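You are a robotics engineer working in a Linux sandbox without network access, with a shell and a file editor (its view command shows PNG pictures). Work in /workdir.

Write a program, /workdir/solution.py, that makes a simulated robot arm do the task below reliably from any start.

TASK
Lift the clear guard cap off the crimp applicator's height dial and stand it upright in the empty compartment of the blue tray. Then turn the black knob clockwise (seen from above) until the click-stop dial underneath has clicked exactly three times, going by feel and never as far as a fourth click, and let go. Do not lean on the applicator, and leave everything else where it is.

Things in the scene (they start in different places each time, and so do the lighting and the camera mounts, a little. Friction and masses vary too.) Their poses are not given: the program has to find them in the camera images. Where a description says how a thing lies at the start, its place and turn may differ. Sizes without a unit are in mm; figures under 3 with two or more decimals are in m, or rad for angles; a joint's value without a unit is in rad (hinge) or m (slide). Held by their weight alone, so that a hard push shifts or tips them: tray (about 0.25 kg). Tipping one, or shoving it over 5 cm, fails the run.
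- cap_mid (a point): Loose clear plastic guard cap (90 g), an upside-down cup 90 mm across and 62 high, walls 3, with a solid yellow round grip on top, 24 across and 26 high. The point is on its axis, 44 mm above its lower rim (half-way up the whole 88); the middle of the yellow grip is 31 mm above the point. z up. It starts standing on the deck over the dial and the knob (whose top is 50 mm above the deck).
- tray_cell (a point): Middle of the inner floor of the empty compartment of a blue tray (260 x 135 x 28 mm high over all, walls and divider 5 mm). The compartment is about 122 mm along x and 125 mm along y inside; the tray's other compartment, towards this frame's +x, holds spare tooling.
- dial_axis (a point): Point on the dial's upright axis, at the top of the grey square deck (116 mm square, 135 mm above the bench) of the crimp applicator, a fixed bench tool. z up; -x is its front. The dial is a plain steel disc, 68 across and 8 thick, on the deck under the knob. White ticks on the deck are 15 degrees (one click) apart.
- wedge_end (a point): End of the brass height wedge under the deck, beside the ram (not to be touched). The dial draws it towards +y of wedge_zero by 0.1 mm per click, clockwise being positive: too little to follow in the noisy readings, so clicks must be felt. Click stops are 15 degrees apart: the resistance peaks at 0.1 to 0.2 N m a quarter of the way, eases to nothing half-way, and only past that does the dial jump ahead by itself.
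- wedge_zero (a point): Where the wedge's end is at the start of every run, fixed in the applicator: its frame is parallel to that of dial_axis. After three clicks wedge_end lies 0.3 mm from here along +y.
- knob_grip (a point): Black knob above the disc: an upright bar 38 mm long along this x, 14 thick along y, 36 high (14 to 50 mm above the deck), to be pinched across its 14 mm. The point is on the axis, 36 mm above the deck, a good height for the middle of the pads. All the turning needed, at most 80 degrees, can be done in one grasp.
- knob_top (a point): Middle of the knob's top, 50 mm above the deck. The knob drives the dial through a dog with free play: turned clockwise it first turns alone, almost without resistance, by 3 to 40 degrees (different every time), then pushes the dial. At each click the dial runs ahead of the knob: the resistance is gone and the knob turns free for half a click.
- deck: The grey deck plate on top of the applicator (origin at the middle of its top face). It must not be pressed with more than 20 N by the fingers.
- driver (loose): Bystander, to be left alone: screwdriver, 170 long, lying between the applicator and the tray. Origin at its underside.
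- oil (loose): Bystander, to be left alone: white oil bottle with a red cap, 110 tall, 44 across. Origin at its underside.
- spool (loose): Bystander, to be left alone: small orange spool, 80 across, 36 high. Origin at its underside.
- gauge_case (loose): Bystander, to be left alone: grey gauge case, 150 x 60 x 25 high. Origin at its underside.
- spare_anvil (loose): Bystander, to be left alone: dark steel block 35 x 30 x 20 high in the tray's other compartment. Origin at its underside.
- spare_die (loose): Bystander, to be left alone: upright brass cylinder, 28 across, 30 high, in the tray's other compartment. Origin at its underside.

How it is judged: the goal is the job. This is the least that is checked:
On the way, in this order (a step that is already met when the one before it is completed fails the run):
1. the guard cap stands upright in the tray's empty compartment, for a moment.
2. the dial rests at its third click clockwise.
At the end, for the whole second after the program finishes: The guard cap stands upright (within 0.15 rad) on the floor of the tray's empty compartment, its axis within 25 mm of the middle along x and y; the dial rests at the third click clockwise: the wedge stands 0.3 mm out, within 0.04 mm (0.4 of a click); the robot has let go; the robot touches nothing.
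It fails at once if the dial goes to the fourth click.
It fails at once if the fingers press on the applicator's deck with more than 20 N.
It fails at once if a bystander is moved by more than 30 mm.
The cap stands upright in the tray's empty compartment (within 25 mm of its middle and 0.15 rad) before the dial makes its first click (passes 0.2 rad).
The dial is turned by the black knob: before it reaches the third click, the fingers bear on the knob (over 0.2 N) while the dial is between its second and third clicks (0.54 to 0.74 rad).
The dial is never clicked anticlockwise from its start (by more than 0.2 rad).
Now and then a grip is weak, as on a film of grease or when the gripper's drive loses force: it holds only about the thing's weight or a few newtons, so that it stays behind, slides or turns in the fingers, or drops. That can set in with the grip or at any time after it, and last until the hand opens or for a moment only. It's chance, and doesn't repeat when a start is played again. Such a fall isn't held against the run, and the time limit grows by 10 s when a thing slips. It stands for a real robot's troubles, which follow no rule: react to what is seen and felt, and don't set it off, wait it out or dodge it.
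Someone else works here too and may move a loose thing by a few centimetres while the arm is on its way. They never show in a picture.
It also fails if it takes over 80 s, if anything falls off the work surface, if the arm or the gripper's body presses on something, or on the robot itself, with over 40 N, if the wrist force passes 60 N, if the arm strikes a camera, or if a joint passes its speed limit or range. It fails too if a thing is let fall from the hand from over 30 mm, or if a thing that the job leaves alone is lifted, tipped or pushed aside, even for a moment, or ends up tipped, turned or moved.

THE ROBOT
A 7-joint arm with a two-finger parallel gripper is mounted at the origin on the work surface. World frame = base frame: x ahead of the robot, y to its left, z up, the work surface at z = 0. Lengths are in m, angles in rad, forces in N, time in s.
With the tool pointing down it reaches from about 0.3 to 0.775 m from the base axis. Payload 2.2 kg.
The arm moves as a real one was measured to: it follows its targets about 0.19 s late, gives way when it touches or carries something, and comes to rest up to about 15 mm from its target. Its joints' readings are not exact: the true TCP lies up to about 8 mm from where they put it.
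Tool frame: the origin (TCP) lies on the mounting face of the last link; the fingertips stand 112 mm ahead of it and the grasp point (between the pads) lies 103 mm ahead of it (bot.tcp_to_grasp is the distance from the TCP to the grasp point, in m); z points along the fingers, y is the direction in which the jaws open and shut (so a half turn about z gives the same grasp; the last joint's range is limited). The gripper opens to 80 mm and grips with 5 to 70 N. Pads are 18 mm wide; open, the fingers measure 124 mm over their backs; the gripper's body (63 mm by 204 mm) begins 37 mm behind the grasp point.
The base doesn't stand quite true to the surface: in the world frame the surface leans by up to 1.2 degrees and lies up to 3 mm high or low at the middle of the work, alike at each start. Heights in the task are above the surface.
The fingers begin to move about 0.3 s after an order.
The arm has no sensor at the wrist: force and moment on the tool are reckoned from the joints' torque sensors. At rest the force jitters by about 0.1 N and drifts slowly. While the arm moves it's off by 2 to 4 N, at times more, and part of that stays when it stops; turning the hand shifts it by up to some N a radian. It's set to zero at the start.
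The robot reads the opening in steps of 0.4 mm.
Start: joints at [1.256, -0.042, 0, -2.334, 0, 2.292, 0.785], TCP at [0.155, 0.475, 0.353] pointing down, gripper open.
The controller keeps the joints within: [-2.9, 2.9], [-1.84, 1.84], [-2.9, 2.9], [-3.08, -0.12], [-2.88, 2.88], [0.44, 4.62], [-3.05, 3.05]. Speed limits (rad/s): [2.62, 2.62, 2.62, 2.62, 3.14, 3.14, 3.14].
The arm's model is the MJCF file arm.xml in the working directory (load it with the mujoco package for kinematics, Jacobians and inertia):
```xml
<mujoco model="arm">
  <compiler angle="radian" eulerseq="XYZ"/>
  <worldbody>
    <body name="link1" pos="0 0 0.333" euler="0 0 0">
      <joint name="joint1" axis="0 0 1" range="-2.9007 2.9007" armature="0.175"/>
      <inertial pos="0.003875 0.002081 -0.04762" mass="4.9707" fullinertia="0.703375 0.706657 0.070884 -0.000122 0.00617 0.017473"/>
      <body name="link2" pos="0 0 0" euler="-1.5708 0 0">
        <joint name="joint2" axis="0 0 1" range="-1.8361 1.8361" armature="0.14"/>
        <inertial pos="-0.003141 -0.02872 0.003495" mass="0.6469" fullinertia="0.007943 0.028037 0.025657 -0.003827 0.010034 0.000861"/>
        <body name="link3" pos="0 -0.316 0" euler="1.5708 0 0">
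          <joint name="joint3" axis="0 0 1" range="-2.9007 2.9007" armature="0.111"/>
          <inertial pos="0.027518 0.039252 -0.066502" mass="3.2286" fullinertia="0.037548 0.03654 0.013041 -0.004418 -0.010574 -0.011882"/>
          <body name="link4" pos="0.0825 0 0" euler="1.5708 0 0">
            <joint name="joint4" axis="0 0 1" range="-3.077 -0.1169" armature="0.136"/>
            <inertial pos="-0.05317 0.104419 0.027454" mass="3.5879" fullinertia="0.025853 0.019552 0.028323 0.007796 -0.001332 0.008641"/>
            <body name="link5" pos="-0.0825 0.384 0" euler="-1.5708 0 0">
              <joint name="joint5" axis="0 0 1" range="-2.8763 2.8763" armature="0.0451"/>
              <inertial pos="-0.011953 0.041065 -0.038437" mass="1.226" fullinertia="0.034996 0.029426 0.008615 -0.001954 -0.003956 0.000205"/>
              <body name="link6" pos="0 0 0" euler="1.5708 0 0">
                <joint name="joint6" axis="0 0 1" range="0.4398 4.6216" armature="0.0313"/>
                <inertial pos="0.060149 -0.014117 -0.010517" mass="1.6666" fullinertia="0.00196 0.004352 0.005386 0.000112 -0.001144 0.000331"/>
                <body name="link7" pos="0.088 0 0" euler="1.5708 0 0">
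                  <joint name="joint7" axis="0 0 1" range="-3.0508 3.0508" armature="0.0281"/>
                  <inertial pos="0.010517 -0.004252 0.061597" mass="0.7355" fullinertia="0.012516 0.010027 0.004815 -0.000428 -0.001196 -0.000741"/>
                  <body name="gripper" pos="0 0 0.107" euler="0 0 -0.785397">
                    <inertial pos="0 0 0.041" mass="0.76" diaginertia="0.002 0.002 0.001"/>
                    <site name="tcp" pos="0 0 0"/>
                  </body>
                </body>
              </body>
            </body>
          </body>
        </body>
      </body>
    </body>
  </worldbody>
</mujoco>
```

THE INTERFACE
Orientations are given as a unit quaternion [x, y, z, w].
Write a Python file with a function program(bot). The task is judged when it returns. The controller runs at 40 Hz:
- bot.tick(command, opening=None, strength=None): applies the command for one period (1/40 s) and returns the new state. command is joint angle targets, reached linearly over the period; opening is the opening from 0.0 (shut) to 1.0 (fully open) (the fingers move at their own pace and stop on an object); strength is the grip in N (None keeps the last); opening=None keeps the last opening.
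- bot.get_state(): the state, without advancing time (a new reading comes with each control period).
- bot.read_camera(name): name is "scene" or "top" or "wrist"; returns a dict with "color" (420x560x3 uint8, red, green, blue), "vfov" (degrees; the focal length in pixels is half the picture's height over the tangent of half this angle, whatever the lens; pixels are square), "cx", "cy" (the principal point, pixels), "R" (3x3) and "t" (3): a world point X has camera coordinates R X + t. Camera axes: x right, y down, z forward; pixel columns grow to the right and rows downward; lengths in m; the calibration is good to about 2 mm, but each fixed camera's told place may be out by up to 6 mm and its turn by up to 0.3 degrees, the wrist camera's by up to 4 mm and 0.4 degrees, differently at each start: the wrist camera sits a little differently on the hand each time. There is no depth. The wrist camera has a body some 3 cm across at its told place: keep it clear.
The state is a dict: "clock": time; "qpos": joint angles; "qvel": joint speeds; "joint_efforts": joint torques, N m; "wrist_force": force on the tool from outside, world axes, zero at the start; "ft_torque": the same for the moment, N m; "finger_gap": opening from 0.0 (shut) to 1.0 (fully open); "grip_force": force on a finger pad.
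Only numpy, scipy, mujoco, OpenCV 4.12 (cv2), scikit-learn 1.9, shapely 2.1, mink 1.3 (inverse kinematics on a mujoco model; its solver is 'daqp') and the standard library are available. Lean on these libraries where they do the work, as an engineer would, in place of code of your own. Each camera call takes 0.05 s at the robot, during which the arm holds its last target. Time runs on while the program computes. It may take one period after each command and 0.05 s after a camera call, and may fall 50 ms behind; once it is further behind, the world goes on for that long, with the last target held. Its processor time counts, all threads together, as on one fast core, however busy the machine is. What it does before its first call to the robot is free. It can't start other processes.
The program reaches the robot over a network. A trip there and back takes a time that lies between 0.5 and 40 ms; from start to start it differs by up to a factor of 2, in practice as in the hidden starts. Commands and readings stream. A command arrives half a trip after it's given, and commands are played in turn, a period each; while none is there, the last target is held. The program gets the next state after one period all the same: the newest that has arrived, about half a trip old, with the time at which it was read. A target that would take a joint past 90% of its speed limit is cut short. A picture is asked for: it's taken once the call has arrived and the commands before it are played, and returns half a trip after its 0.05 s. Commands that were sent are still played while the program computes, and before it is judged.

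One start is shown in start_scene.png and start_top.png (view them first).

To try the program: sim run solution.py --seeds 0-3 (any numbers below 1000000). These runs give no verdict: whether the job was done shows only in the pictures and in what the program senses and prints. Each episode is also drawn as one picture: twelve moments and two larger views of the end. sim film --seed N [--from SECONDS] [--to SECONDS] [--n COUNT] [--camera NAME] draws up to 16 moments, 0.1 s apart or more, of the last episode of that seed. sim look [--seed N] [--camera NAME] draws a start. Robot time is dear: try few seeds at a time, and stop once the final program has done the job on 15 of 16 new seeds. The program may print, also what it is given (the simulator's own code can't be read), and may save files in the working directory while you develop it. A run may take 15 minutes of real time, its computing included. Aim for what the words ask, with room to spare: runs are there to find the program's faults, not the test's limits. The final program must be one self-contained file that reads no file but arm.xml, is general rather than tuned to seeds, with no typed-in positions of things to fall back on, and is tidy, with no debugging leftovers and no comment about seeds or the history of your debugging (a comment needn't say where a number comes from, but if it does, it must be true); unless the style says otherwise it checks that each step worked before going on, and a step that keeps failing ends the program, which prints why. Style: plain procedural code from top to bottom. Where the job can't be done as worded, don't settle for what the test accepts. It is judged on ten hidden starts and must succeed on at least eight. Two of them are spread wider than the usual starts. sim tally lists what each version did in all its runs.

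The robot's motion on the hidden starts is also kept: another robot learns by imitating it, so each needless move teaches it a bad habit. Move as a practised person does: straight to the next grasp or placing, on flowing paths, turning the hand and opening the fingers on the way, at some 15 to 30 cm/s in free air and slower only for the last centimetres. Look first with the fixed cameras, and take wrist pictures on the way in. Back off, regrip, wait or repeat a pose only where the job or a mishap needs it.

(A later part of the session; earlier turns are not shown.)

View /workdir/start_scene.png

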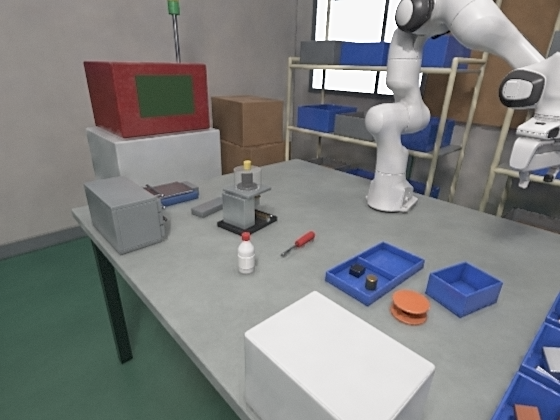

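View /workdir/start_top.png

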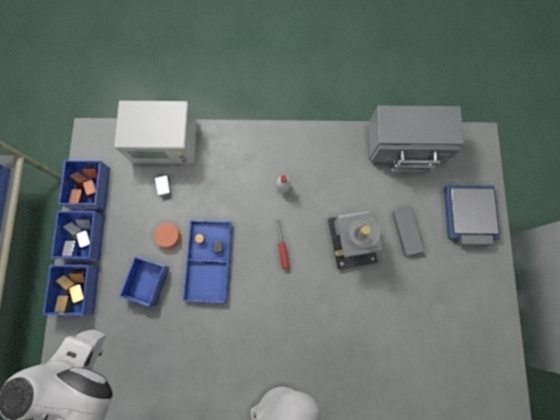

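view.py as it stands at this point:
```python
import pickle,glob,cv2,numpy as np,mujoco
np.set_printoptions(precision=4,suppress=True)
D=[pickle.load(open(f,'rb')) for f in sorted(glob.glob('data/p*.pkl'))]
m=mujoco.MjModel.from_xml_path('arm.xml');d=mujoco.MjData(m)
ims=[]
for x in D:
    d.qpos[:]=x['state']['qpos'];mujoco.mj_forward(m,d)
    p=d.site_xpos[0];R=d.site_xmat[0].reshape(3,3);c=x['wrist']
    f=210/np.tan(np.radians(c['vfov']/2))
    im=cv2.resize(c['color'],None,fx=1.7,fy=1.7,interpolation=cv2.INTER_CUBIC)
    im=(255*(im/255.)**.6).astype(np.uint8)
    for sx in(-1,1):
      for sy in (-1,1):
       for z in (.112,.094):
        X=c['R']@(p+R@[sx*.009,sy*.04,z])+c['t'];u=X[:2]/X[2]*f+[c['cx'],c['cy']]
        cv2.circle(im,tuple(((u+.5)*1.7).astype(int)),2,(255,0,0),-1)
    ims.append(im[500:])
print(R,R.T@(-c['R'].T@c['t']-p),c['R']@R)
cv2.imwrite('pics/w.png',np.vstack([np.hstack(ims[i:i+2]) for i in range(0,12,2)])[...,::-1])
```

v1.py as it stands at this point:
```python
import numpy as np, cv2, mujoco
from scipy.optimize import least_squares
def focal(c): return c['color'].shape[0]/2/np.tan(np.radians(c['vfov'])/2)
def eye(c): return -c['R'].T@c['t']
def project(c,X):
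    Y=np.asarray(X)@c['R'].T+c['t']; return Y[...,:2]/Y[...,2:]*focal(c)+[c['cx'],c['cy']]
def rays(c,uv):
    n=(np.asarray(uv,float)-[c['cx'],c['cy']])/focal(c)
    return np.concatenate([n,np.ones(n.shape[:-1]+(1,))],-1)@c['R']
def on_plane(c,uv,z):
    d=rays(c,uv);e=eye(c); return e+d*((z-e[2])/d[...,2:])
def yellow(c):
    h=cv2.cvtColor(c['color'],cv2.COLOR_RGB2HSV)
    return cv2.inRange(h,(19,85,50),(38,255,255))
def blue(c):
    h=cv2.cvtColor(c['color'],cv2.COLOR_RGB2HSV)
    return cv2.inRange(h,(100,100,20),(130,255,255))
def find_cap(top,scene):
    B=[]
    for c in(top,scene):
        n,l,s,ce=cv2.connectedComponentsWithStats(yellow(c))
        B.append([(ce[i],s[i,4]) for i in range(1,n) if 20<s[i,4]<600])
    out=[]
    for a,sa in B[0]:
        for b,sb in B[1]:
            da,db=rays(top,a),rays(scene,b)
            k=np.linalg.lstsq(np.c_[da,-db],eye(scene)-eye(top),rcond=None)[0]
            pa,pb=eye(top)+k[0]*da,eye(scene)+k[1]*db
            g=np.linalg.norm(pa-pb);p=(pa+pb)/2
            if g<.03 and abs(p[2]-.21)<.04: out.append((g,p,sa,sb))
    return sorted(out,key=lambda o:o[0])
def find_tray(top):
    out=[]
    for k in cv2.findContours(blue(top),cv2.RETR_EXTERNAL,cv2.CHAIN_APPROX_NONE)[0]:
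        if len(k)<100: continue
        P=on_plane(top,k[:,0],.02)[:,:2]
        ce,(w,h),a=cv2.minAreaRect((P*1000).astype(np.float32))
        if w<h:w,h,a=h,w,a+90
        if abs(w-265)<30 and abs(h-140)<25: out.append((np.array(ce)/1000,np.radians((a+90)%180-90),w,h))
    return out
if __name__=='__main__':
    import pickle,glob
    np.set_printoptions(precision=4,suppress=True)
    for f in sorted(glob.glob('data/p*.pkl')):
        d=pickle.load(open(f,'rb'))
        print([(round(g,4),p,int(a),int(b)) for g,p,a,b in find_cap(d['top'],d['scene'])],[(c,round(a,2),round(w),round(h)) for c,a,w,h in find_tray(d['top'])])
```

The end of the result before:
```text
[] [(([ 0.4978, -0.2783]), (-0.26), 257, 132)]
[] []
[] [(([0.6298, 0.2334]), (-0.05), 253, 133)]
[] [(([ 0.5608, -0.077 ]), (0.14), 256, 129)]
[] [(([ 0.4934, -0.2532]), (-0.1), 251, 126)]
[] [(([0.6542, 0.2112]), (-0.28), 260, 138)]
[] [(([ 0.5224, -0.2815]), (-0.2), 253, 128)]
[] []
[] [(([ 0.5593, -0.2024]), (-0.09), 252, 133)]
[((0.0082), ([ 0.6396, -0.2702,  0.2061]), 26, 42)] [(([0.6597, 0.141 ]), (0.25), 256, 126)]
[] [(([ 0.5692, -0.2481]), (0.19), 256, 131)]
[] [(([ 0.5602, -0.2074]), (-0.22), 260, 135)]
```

```bash
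cd /workdir; cat > view.py <<'E'
from v1 import *
import pickle,glob
np.set_printoptions(precision=4,suppress=True,linewidth=200)
rows=[]
for f in sorted(glob.glob('data/p*.pkl')):
    d=pickle.load(open(f,'rb'))
    c=d['scene'];n,l,s,ce=cv2.connectedComponentsWithStats(yellow(c))
    k=[i for i in range(1,n) if s[i,4]>20 and 140<ce[i,1]<240 and ce[i,0]<420]
    print([(ce[i].round(),s[i,4],np.median(cv2.cvtColor(c['color'],cv2.COLOR_RGB2HSV)[l==i],0)) for i in k])
    c=d['top'];n,l,s,ce=cv2.connectedComponentsWithStats(yellow(c))
    print('   T',[(ce[i].round(),s[i,4],np.median(cv2.cvtColor(c['color'],cv2.COLOR_RGB2HSV)[l==i],0)) for i in range(1,n) if s[i,4]>5 and ce[i,0]>100])
    rows.append(np.dstack([yellow(c),blue(c)//2,blue(c)])[130:340,110:450]//2+c['color'][130:340,110:450]//2)
cv2.imwrite('pics/m.png',np.vstack([np.hstack(rows[i:i+4]) for i in range(0,12,4)])[...,::-1])
E
python view.py | sed 's/np.int32//g;s/array//g'
```

View /workdir/pics/m.png

```text
[(([324., 193.]), (81), ([ 22., 114., 198.]))]
   T [(([229., 214.]), (9), ([ 22.,  88., 198.]))]
[(([258., 167.]), (56), ([ 21., 103., 193.]))]
   T [(([334., 212.]), (14), ([ 21. ,  89. , 193.5]))]
[(([220., 165.]), (78), ([ 25. , 120.5, 121.5]))]
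   T []
[(([349., 195.]), (47), ([ 26., 108., 128.]))]
   T [(([204., 228.]), (6), ([ 25. ,  86.5, 217.5]))]
[(([337., 218.]), (89), ([ 23.,  98., 129.]))]
   T [(([185., 188.]), (10), ([ 24.,  87., 183.]))]
[(([227., 161.]), (61), ([ 22., 116., 160.]))]
   T [(([376., 196.]), (19), ([ 23.,  88., 182.]))]
[(([277., 202.]), (56), ([ 22. ,  99.5, 121.5]))]
   T [(([246., 179.]), (10), ([ 23. ,  89.5, 194.5]))]
[(([271., 169.]), (48), ([ 23.5, 100.5, 201. ]))]
   T [(([320., 228.]), (7), ([ 24.,  85., 203.]))]
[(([390., 223.]), (73), ([26., 93., 74.]))]
   T [(([155., 217.]), (15), ([ 26.,  90., 188.]))]
[(([206., 169.]), (42), ([ 20., 109., 110.]))]
   T [(([376., 184.]), (26), ([ 21.,  90., 193.]))]
[(([346., 186.]), (47), ([ 27., 104., 132.]))]
   T []
[(([350., 190.]), (54), ([ 27. , 102.5, 122. ]))]
   T [(([218., 242.]), (6), ([ 28. ,  86.5, 214.5]))]
```

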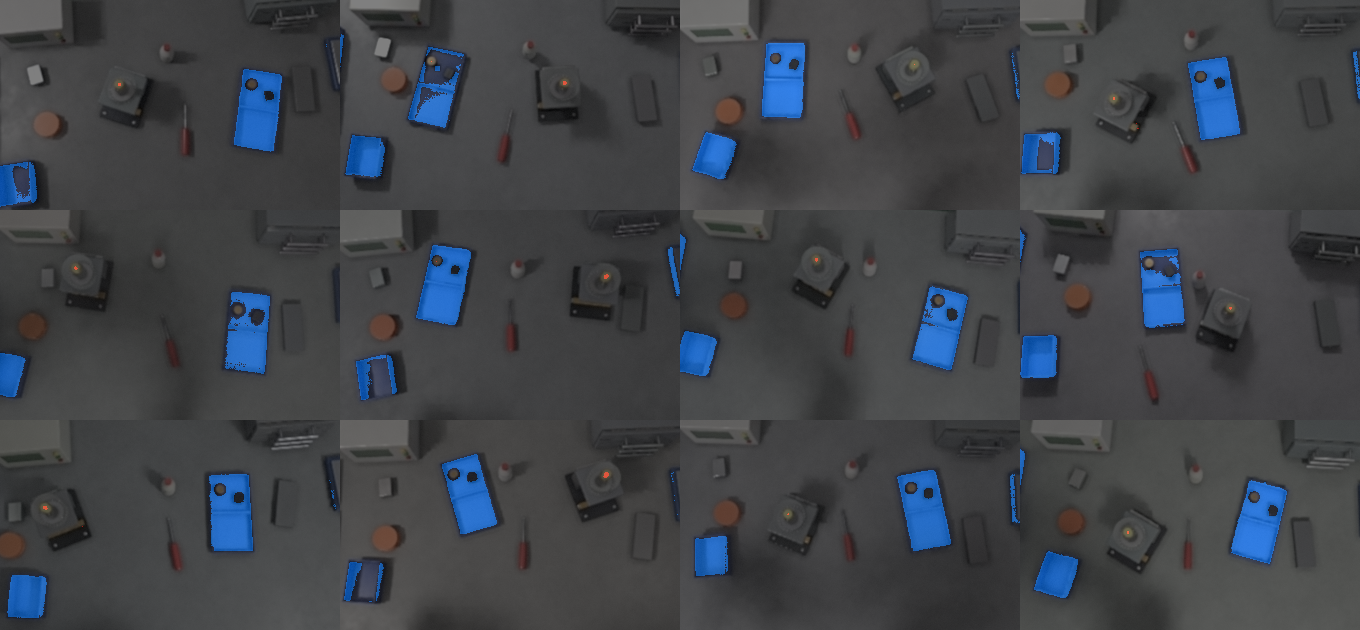

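```bash
cd /workdir; python - <<'E'
s=open('v1.py').read()
s=s.replace("h=cv2.cvtColor(c['color'],cv2.COLOR_RGB2HSV)","h=hsv(c)")
s=s.replace("def yellow(c):","""def hsv(c):
    im=c['color'];s=im[::6,::6].reshape(-1,3).astype(float)
    g=s[(np.ptp(s,axis=1)<.2*s.max(1))&(s.max(1)<240)].mean(0)
    return cv2.cvtColor(cv2.transform(cv2.GaussianBlur(im,(3,3),0),np.diag(g.mean()/g)),cv2.COLOR_RGB2HSV)
def yellow(c):""").replace("(19,85,50)","(19,50,40)").replace("(100,100,20)","(100,65,20)")
open('v1.py','w').write(s)
E
python v1.py | sed 's/np.float64//g;s/array//g';python view.py | sed 's/np.int32//g;s/array//g'
```

```text
[((0.007), ([0.5754, 0.1453, 0.2108]), 76, 131)] [(([ 0.4983, -0.2779]), (-0.27), 265, 142)]
[((0.004), ([ 0.5499, -0.1286,  0.2086]), 65, 101)] [(([0.5698, 0.2648]), (-0.2), 265, 140)]
[((0.0091), ([ 0.6108, -0.1745,  0.2061]), 62, 125)] [(([0.6299, 0.233 ]), (-0.05), 268, 143)]
[((0.0041), ([0.5229, 0.2018, 0.2221]), 77, 118)] [(([ 0.5606, -0.0779]), (0.14), 264, 139)]
[((0.0028), ([0.6351, 0.2576, 0.2152]), 72, 150)] [(([ 0.4942, -0.252 ]), (-0.1), 263, 137)]
[((0.005), ([ 0.575 , -0.2682,  0.2106]), 86, 106)] [(([0.6547, 0.2119]), (-0.27), 268, 144)]
[((0.0012), ([0.6532, 0.1171, 0.2144]), 70, 94)] [(([ 0.5231, -0.2805]), (-0.2), 264, 137)]
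[((0.0018), ([ 0.5262, -0.0934,  0.212 ]), 77, 105)] [(([0.6169, 0.1184]), (0.19), 266, 136)]
[((0.0026), ([0.5843, 0.3359, 0.215 ]), 98, 177)] [(([ 0.5596, -0.2021]), (-0.09), 259, 139)]
[((0.0091), ([ 0.6386, -0.269 ,  0.207 ]), 82, 73)] [(([0.6596, 0.1393]), (0.24), 266, 139)]
[((0.0051), ([0.51  , 0.1656, 0.2106]), 69, 101)] [(([ 0.5693, -0.2475]), (0.2), 264, 142)]
[((0.0058), ([0.4692, 0.1816, 0.2095]), 71, 70)] [(([ 0.5588, -0.2072]), (-0.22), 268, 141)]
[(([324., 193.]), (131), ([ 22.,  95., 193.]))]
   T [(([168., 164.]), (8), ([ 23.5,  54. , 130.5])), (([229., 214.]), (76), ([ 22. ,  69.5, 183.5]))]
[(([288., 144.]), (47), ([20., 67., 73.])), (([258., 167.]), (101), ([ 21.,  88., 178.]))]
   T [(([185., 146.]), (8), ([ 22.5,  54. , 111. ])), (([334., 213.]), (65), ([ 21.,  72., 183.]))]
[(([280., 147.]), (26), ([19. , 72.5, 73.5])), (([220., 165.]), (125), ([ 25., 103., 136.]))]
   T [(([344., 194.]), (62), ([ 27. ,  66. , 221.5]))]
[(([350., 194.]), (118), ([ 26. ,  78. , 158.5]))]
   T [(([170., 155.]), (9), ([ 26.,  52., 163.])), (([204., 229.]), (77), ([ 25.,  65., 204.]))]
[(([337., 218.]), (150), ([ 23. ,  89.5, 131. ]))]
   T [(([186., 188.]), (72), ([ 24. ,  68. , 175.5]))]
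[(([324., 140.]), (96), ([23. , 64. , 75.5])), (([356., 141.]), (42), ([25. , 59. , 65.5])), (([227., 161.]), (106), ([ 21.,  95., 160.]))]
   T [(([375., 197.]), (86), ([ 23. ,  70. , 169.5]))]
[(([277., 202.]), (94), ([ 22. ,  88.5, 122. ]))]
   T [(([288.,  21.]), (766), ([25., 64., 65.])), (([186., 149.]), (8), ([ 23.5,  54. , 156.5])), (([246., 179.]), (70), ([ 23. ,  67.5, 182. ]))]
[(([271., 168.]), (105), ([ 23.,  85., 189.]))]
   T [(([188., 145.]), (9), ([23., 48., 93.])), (([320., 228.]), (77), ([ 23.,  66., 188.]))]
[(([390., 222.]), (177), ([26., 80., 74.]))]
   T [(([522., 101.]), (130), ([25. , 67.5, 47. ])), (([166., 164.]), (20), ([ 30. ,  53.5, 134.5])), (([155., 218.]), (98), ([ 26. ,  66.5, 177. ])), (([194., 231.]), (12), ([19., 64., 57.]))]
[(([207., 169.]), (73), ([ 20.,  91., 118.]))]
   T [(([173., 160.]), (6), ([ 22. ,  59.5, 167. ])), (([375., 185.]), (82), ([ 21. ,  74.5, 176. ]))]
[(([346., 186.]), (101), ([ 27.,  81., 145.]))]
   T [(([218., 224.]), (69), ([ 27.,  63., 191.]))]
[(([351., 190.]), (70), ([ 27. ,  98.5, 122. ]))]
   T [(([218., 242.]), (71), ([ 27.,  64., 207.]))]
```

```bash
cd /workdir; (sed '/^if __name__/,$d' v1.py; cat <<'E'
import pickle,time
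M=mujoco.MjModel.from_xml_path('arm.xml');Dt=mujoco.MjData(M)
from scipy.spatial.transform import Rotation as Rot
def fk(q):
    Dt.qpos[:]=q;mujoco.mj_kinematics(M,Dt);mujoco.mj_comPos(M,Dt)
    R=Dt.site_xmat[0].reshape(3,3).copy();return Dt.site_xpos[0]+R[:,2]*.1034,R
def down(y):
    c,s=np.cos(y),np.sin(y);return np.array([[c,s,0],[s,-c,0],[0,0,-1.]])
def ik(q,p,y):
    q=q.copy();J=np.zeros((6,7))
    for _ in range(3):
        a,R=fk(q);mujoco.mj_jac(M,Dt,J[:3],J[3:],a,M.site_bodyid[0])
        e=np.r_[p-a,Rot.from_matrix(down(y)@R.T).as_rotvec()]
        k=[0,1,3,4,5,6];q[k]+=np.linalg.solve(J[:,k],e)
    return q
def program(bot):
    top,scene=bot.read_camera('top'),bot.read_camera('scene')
    cap=find_cap(top,scene)[0][1];tr=find_tray(top)[0]
    s=bot.get_state();q=s['qpos'].copy();p,R=fk(q);y=np.arctan2(R[1,0],R[0,0])
    L=[];P=[]
    def go(p1,y1,T,op,pics=(),hold=0):
        nonlocal q,p,y
        n=int(T*40)
        for i in range(1,n+1+hold):
            u=min(i/n,1);u=u*u*(3-2*u)
            q=ik(q,p+(p1-p)*u,y+(y1-y)*u);s=bot.tick(q,op);L.append((q,s))
            if i in pics:P.append((len(L),bot.read_camera('wrist')))
        p,y=p1,y1
    go(cap+[0,0,.07],0,2,.6,(30,45,60,75,110),30)
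    go(cap+[0,0,.035],0,.8,.6,(16,60),30)
    go(cap+[0,0,.035],-1.2,4,.6,(180,),20)
    go(cap+[0,0,.07],-1.2,.6,.6,(),20)
    cell=tr[0]-.0635*np.array([np.cos(tr[1]),np.sin(tr[1])])
    go(np.r_[cell,.27],0,2,.6,(100,),20)
    go(np.r_[cell,.13],0,1.2,.6,(70,),30)
    go(np.r_[cell,.28],0,1.2,.6,(),30)
    pickle.dump((L,P,cap,tr),open('data/e%d.pkl'%time.time_ns(),'wb'))
E
) > ex.py; sim run ex.py --seeds 0-1
cat > view.py <<'E'
from ex import *
import glob,matplotlib; matplotlib.use('Agg');import matplotlib.pyplot as plt
fig,ax=plt.subplots(7,2,figsize=(18,14));ims=[]
for k,f in enumerate(sorted(glob.glob('data/e*.pkl'))[-2:]):
    L,P,cap,tr=pickle.load(open(f,'rb'))
    t=np.array([s['clock'] for q,s in L]);qc=np.array([q for q,s in L]);qm=np.array([s['qpos'] for q,s in L])
    pc=np.array([fk(q)[0] for q in qc]);pm=np.array([fk(q)[0] for q in qm])
    ax[0,k].plot(t,pc,'--');ax[0,k].plot(t,pm)
    lag=lambda x:np.array([np.interp(t-.19,t,a) for a in x.T]).T
    ax[1,k].plot(t,1000*(pm-lag(pc)));ax[2,k].plot(t,qm-lag(qc));ax[2,k].legend(range(1,8))
    ax[3,k].plot(t,[s['wrist_force'] for q,s in L]);ax[4,k].plot(t,[s['ft_torque'] for q,s in L]);ax[5,k].plot(t,[s['joint_efforts'][6] for q,s in L]);ax[6,k].plot(t[1:],np.diff(t))
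    ims+=[c['color'] for i,c in P]
for a in ax.flat:a.grid()
plt.tight_layout();plt.savefig('pics/a.png')
cv2.imwrite('pics/w.png',np.vstack([np.hstack(ims[i:i+4]) for i in range(0,20,4)])[...,::-1])
E
python view.py
```

```text
seed 0: ran (18.42 s)
  peaks (forces smoothed over 0.04 s; joint_speed as a share of its limit): {'wrist_N': 1.76, 'joint_speed': 0.41}
seed 1: ran (18.45 s)
  peaks (forces smoothed over 0.04 s; joint_speed as a share of its limit): {'wrist_N': 3.29, 'joint_speed': 0.54}
seed 0 drawn, picture: /workdir/pics/film_14_0.png
seed 1 drawn, picture: /workdir/pics/film_14_1.png
2 run
Traceback (most recent call last):
  File "/workdir/view.py", line 2, in <module>
    import glob,matplotlib; matplotlib.use('Agg');import matplotlib.pyplot as plt
    ^^^^^^^^^^^^^^^^^^^^^^
ModuleNotFoundError: No module named 'matplotlib'
```

```bash
cd /workdir; cat > plot.py <<'E'
import cv2,numpy as np
C=[(0,0,220),(0,160,0),(220,0,0),(0,160,220),(200,0,200),(180,180,0),(0,0,0)]
def panel(t,y,name='',W=950,H=230,lim=None):
    t=np.asarray(t);y=np.asarray(y).reshape(len(t),-1);im=np.full((H,W,3),255,np.uint8)
    lo,hi=lim or (np.nanmin(y),np.nanmax(y)+1e-9);t0,t1=t.min(),t.max()
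    X=lambda t:60+(t-t0)/(t1-t0)*(W-70);Y=lambda v:H-18-(v-lo)/(hi-lo)*(H-30)
    def ticks(a,b,n):
        s=10**np.floor(np.log10((b-a)/n));s*=min([k for k in(1,2,5,10) if (b-a)/s/k<=n]);return np.arange(np.ceil(a/s)*s,b,s)
    for v in ticks(lo,hi,8):cv2.line(im,(60,int(Y(v))),(W,int(Y(v))),(220,)*3);cv2.putText(im,'%.3g'%round(v,6),(2,int(Y(v))+4),0,.4,(0,0,0))
    for v in ticks(t0,t1,20):cv2.line(im,(int(X(v)),0),(int(X(v)),H-18),(220,)*3);cv2.putText(im,'%.3g'%round(v,6),(int(X(v))-8,H-4),0,.4,(0,0,0))
    for k in range(y.shape[1]):cv2.polylines(im,[np.c_[X(t),Y(y[:,k])].astype(np.int32)],False,C[k%7],1,cv2.LINE_AA)
    cv2.putText(im,name,(70,14),0,.5,(0,0,0));return im
def grid(ims,n):
    ims=list(ims)
    while len(ims)%n:ims.append(ims[0]*0)
    return np.vstack([np.hstack(ims[i:i+n]) for i in range(0,len(ims),n)])
E
cat > view.py <<'E'
from ex import *
from plot import *
import glob
ims=[];cols=[]
for k,f in enumerate(sorted(glob.glob('data/e*.pkl'))[-2:]):
    L,P,cap,tr=pickle.load(open(f,'rb'))
    t=np.array([s['clock'] for q,s in L]);qc=np.array([q for q,s in L]);qm=np.array([s['qpos'] for q,s in L])
    pc=np.array([fk(q)[0] for q in qc]);pm=np.array([fk(q)[0] for q in qm])
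    lag=lambda x:np.array([np.interp(t-.19,t,a) for a in x.T]).T
    g=lambda n:np.array([s[n] for q,s in L])
    cols.append(np.vstack([panel(t,np.c_[pc,pm]),panel(t,1000*(pm-lag(pc)),'err'),panel(t,qm-lag(qc),'qerr'),panel(t,g('wrist_force'),'F'),panel(t,g('ft_torque'),'M'),panel(t,g('joint_efforts')[:,6],'t7'),panel(t[1:],np.diff(t))]))
    ims+=[c['color'] for i,c in P]
cv2.imwrite('pics/a.png',np.hstack(cols))
cv2.imwrite('pics/w.png',grid(ims,4)[...,::-1])
E
python view.py
```

View /workdir/pics/a.png

View /workdir/pics/w.png

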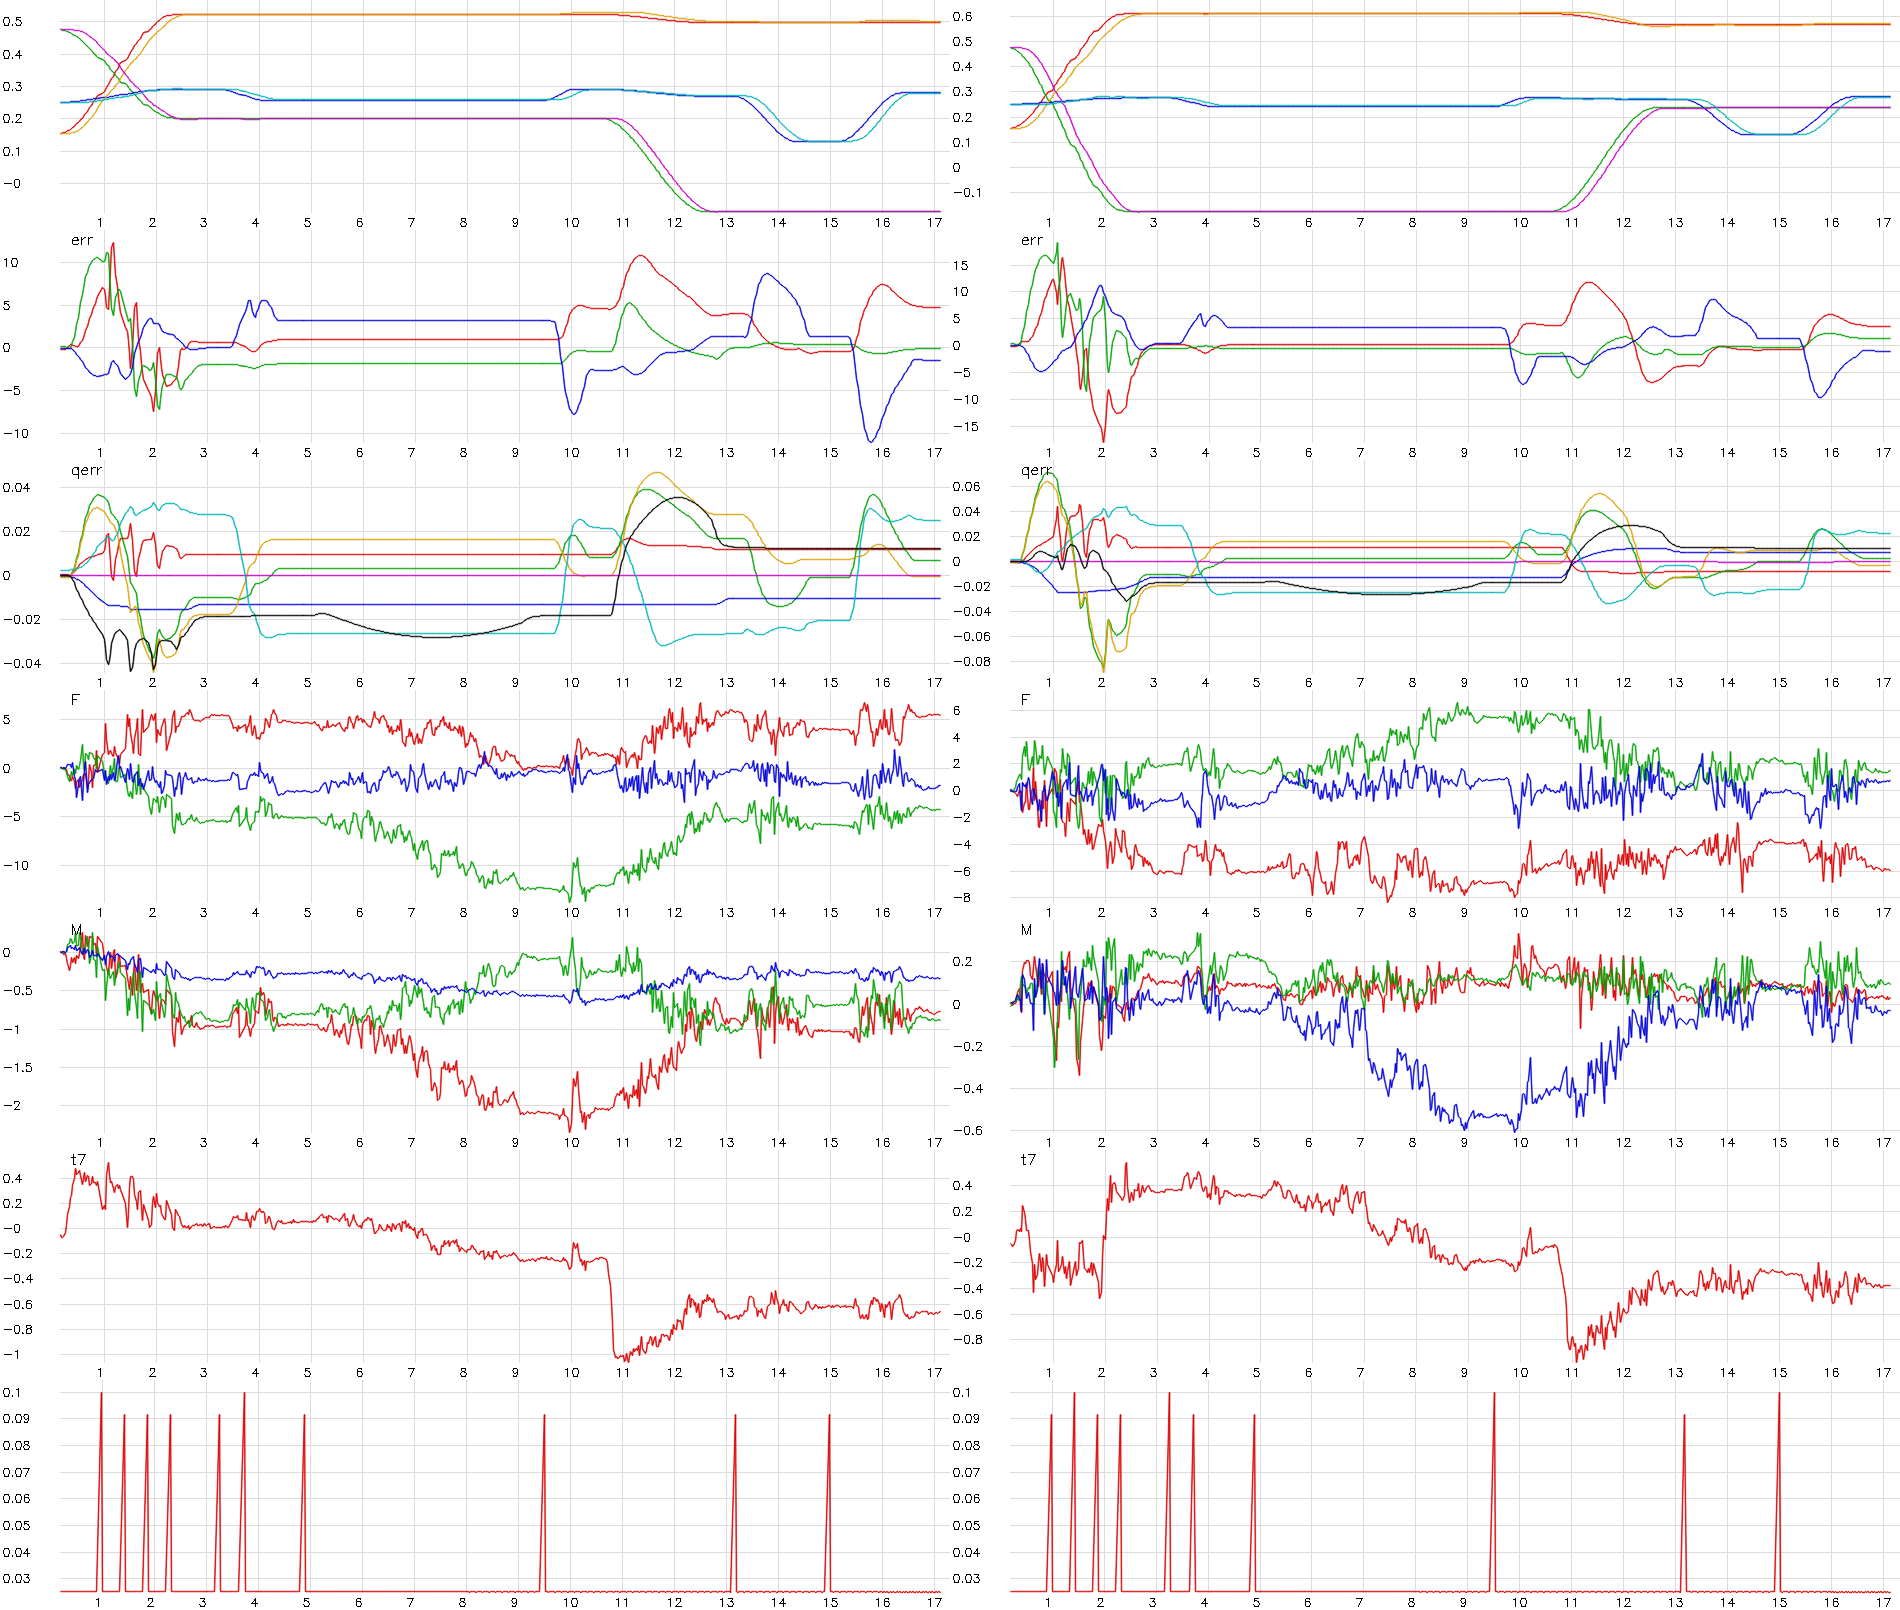

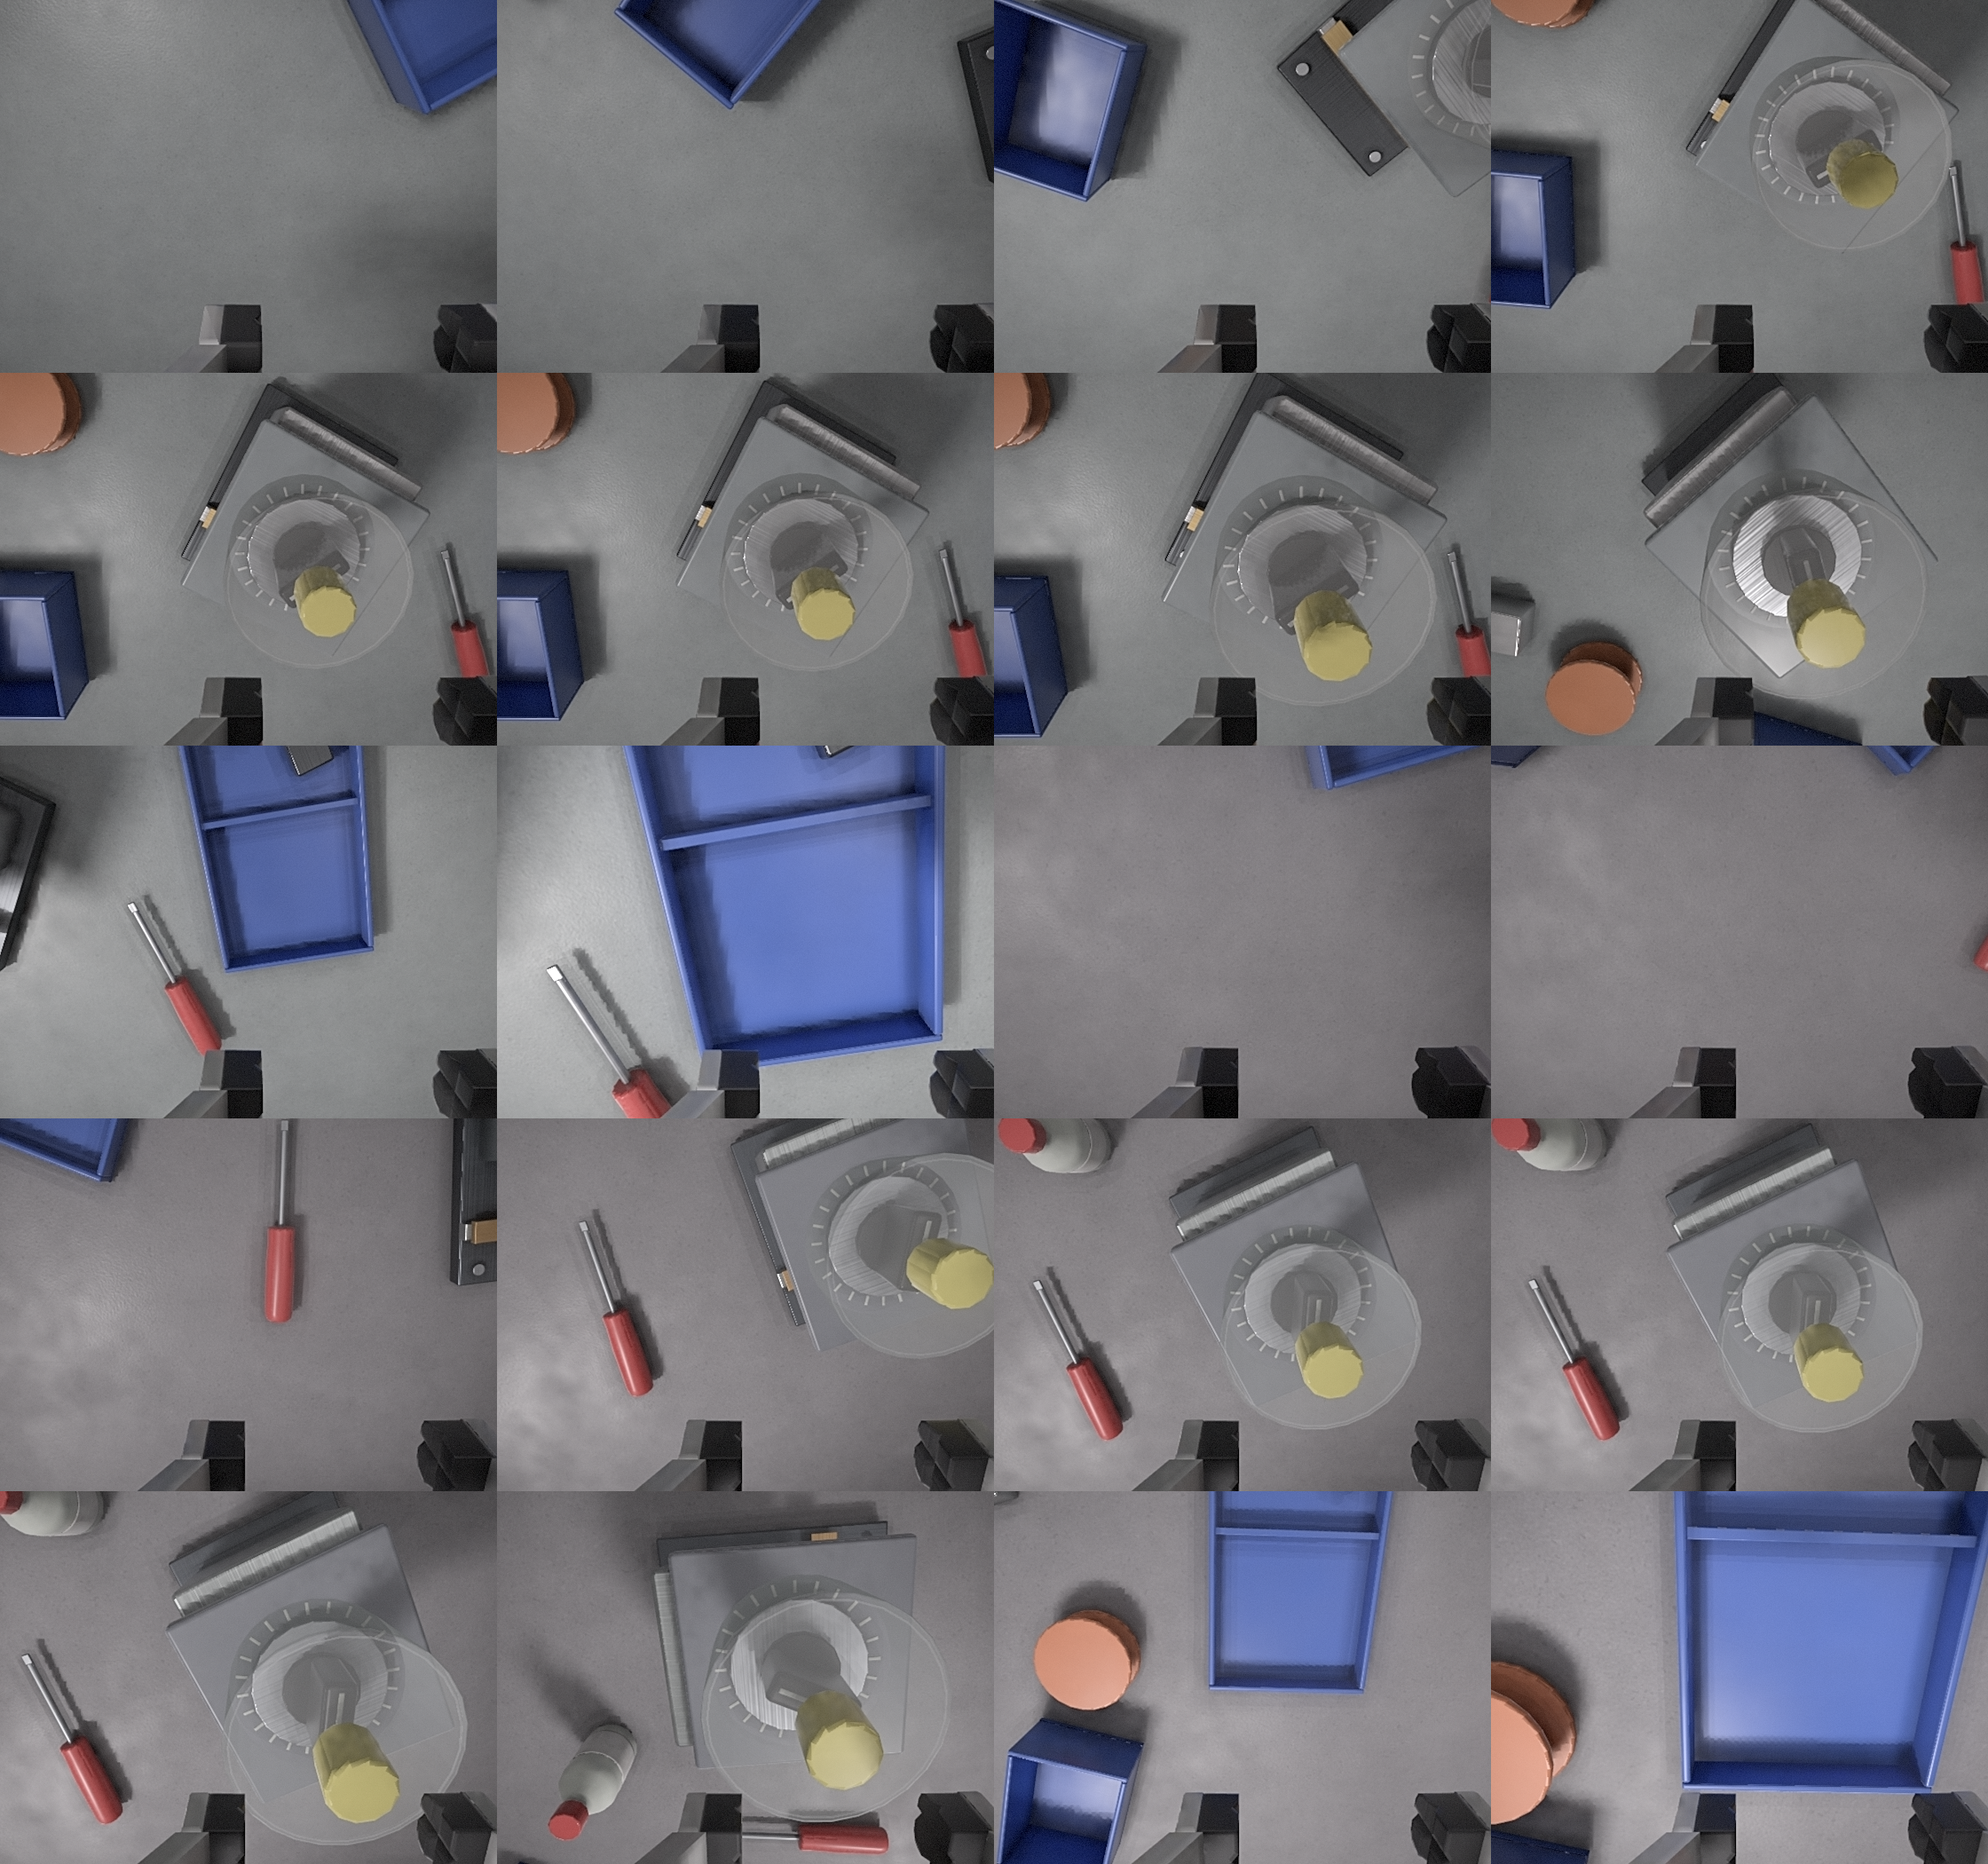

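```bash
cd /workdir; cat > view.py <<'E'
from ex import *
from plot import *
import glob
from scipy.signal import savgol_filter as sg
np.set_printoptions(precision=4,suppress=True,linewidth=200)
cols=[]
for k,f in enumerate(sorted(glob.glob('data/e*.pkl'))[-2:]):
    L,P,cap,tr=pickle.load(open(f,'rb'))
    t=np.array([s['clock'] for q,s in L]);qc=np.array([q for q,s in L]);qm=np.array([s['qpos'] for q,s in L]);v=np.array([s['qvel'] for q,s in L])
    print(qm[-20:].std(0)*1000,v[-20:].std(0), np.diff(t)[-5:])
    qd=np.array([np.interp(t-.04,t,a) for a in qc.T]).T;acc=sg(v,7,2,deriv=1,delta=.025,axis=0)
    r=[];J=np.zeros((6,7));Mm=np.zeros((7,7))
    for i in range(len(t)):
        a,R=fk(qm[i]);mujoco.mj_forward(M,Dt);mujoco.mj_jacSite(M,Dt,J[:3],J[3:],0);o=np.zeros(7);mujoco.mj_mulM(M,Dt,o,acc[i].copy())
        K=np.diag([40,30,50,25,35,25,10])+J.T@np.diag([750,750,750,15,15,15])@J
        D=np.diag([4,6,5,5,3,2,1])+J.T@np.diag([37,37,37,2,2,2])@J
        r.append(K@(qd[i]-qm[i])-D@v[i]-o)
    r=np.array(r);cols.append(np.vstack([panel(t,np.c_[r[:,j],np.tanh(v[:,j]/.01),v[:,j]],str(j+1),H=190,lim=(-3,3)) for j in range(7)]))
    for i,c in P[-7:]:
        p,R=fk(L[i][1]['qpos']);print(R.T@(eye(c)-p),L[i][1]['finger_gap'])
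cv2.imwrite('pics/a.png',np.hstack(cols))
E
python view.py
```

View /workdir/pics/a.png

```text
[0.0013 0.0014 0.0013 0.0012 0.001  0.2342 0.0066] [0.0005 0.0014 0.0006 0.0008 0.0007 0.0032 0.0004] [0.025 0.025 0.025 0.025 0.025]
[ 0.0606 -0.0355 -0.0819] 0.600919254658385
[ 0.0706 -0.0256 -0.0826] 0.600919254658385
[ 0.0704 -0.0255 -0.0867] 0.600919254658385
[ 0.0706 -0.0256 -0.0826] 0.600919254658385
[ 0.0706 -0.0256 -0.0826] 0.600919254658385
[ 0.0706 -0.0255 -0.0827] 0.600919254658385
[ 0.0706 -0.0256 -0.0826] 0.600919254658385
[0.0011 0.0013 0.0009 0.0013 0.0012 0.2533 0.001 ] [0.0005 0.0009 0.0005 0.0009 0.0004 0.004  0.0004] [0.025 0.025 0.025 0.025 0.025]
[ 0.0588 -0.0455 -0.083 ] 0.600919254658385
[ 0.0706 -0.0256 -0.0826] 0.600919254658385
[ 0.0705 -0.0256 -0.0863] 0.600919254658385
[ 0.0706 -0.0256 -0.0826] 0.600919254658385
[ 0.0706 -0.0256 -0.0826] 0.600919254658385
[ 0.0706 -0.0255 -0.0826] 0.600919254658385
[ 0.0706 -0.0256 -0.0826] 0.600919254658385
```

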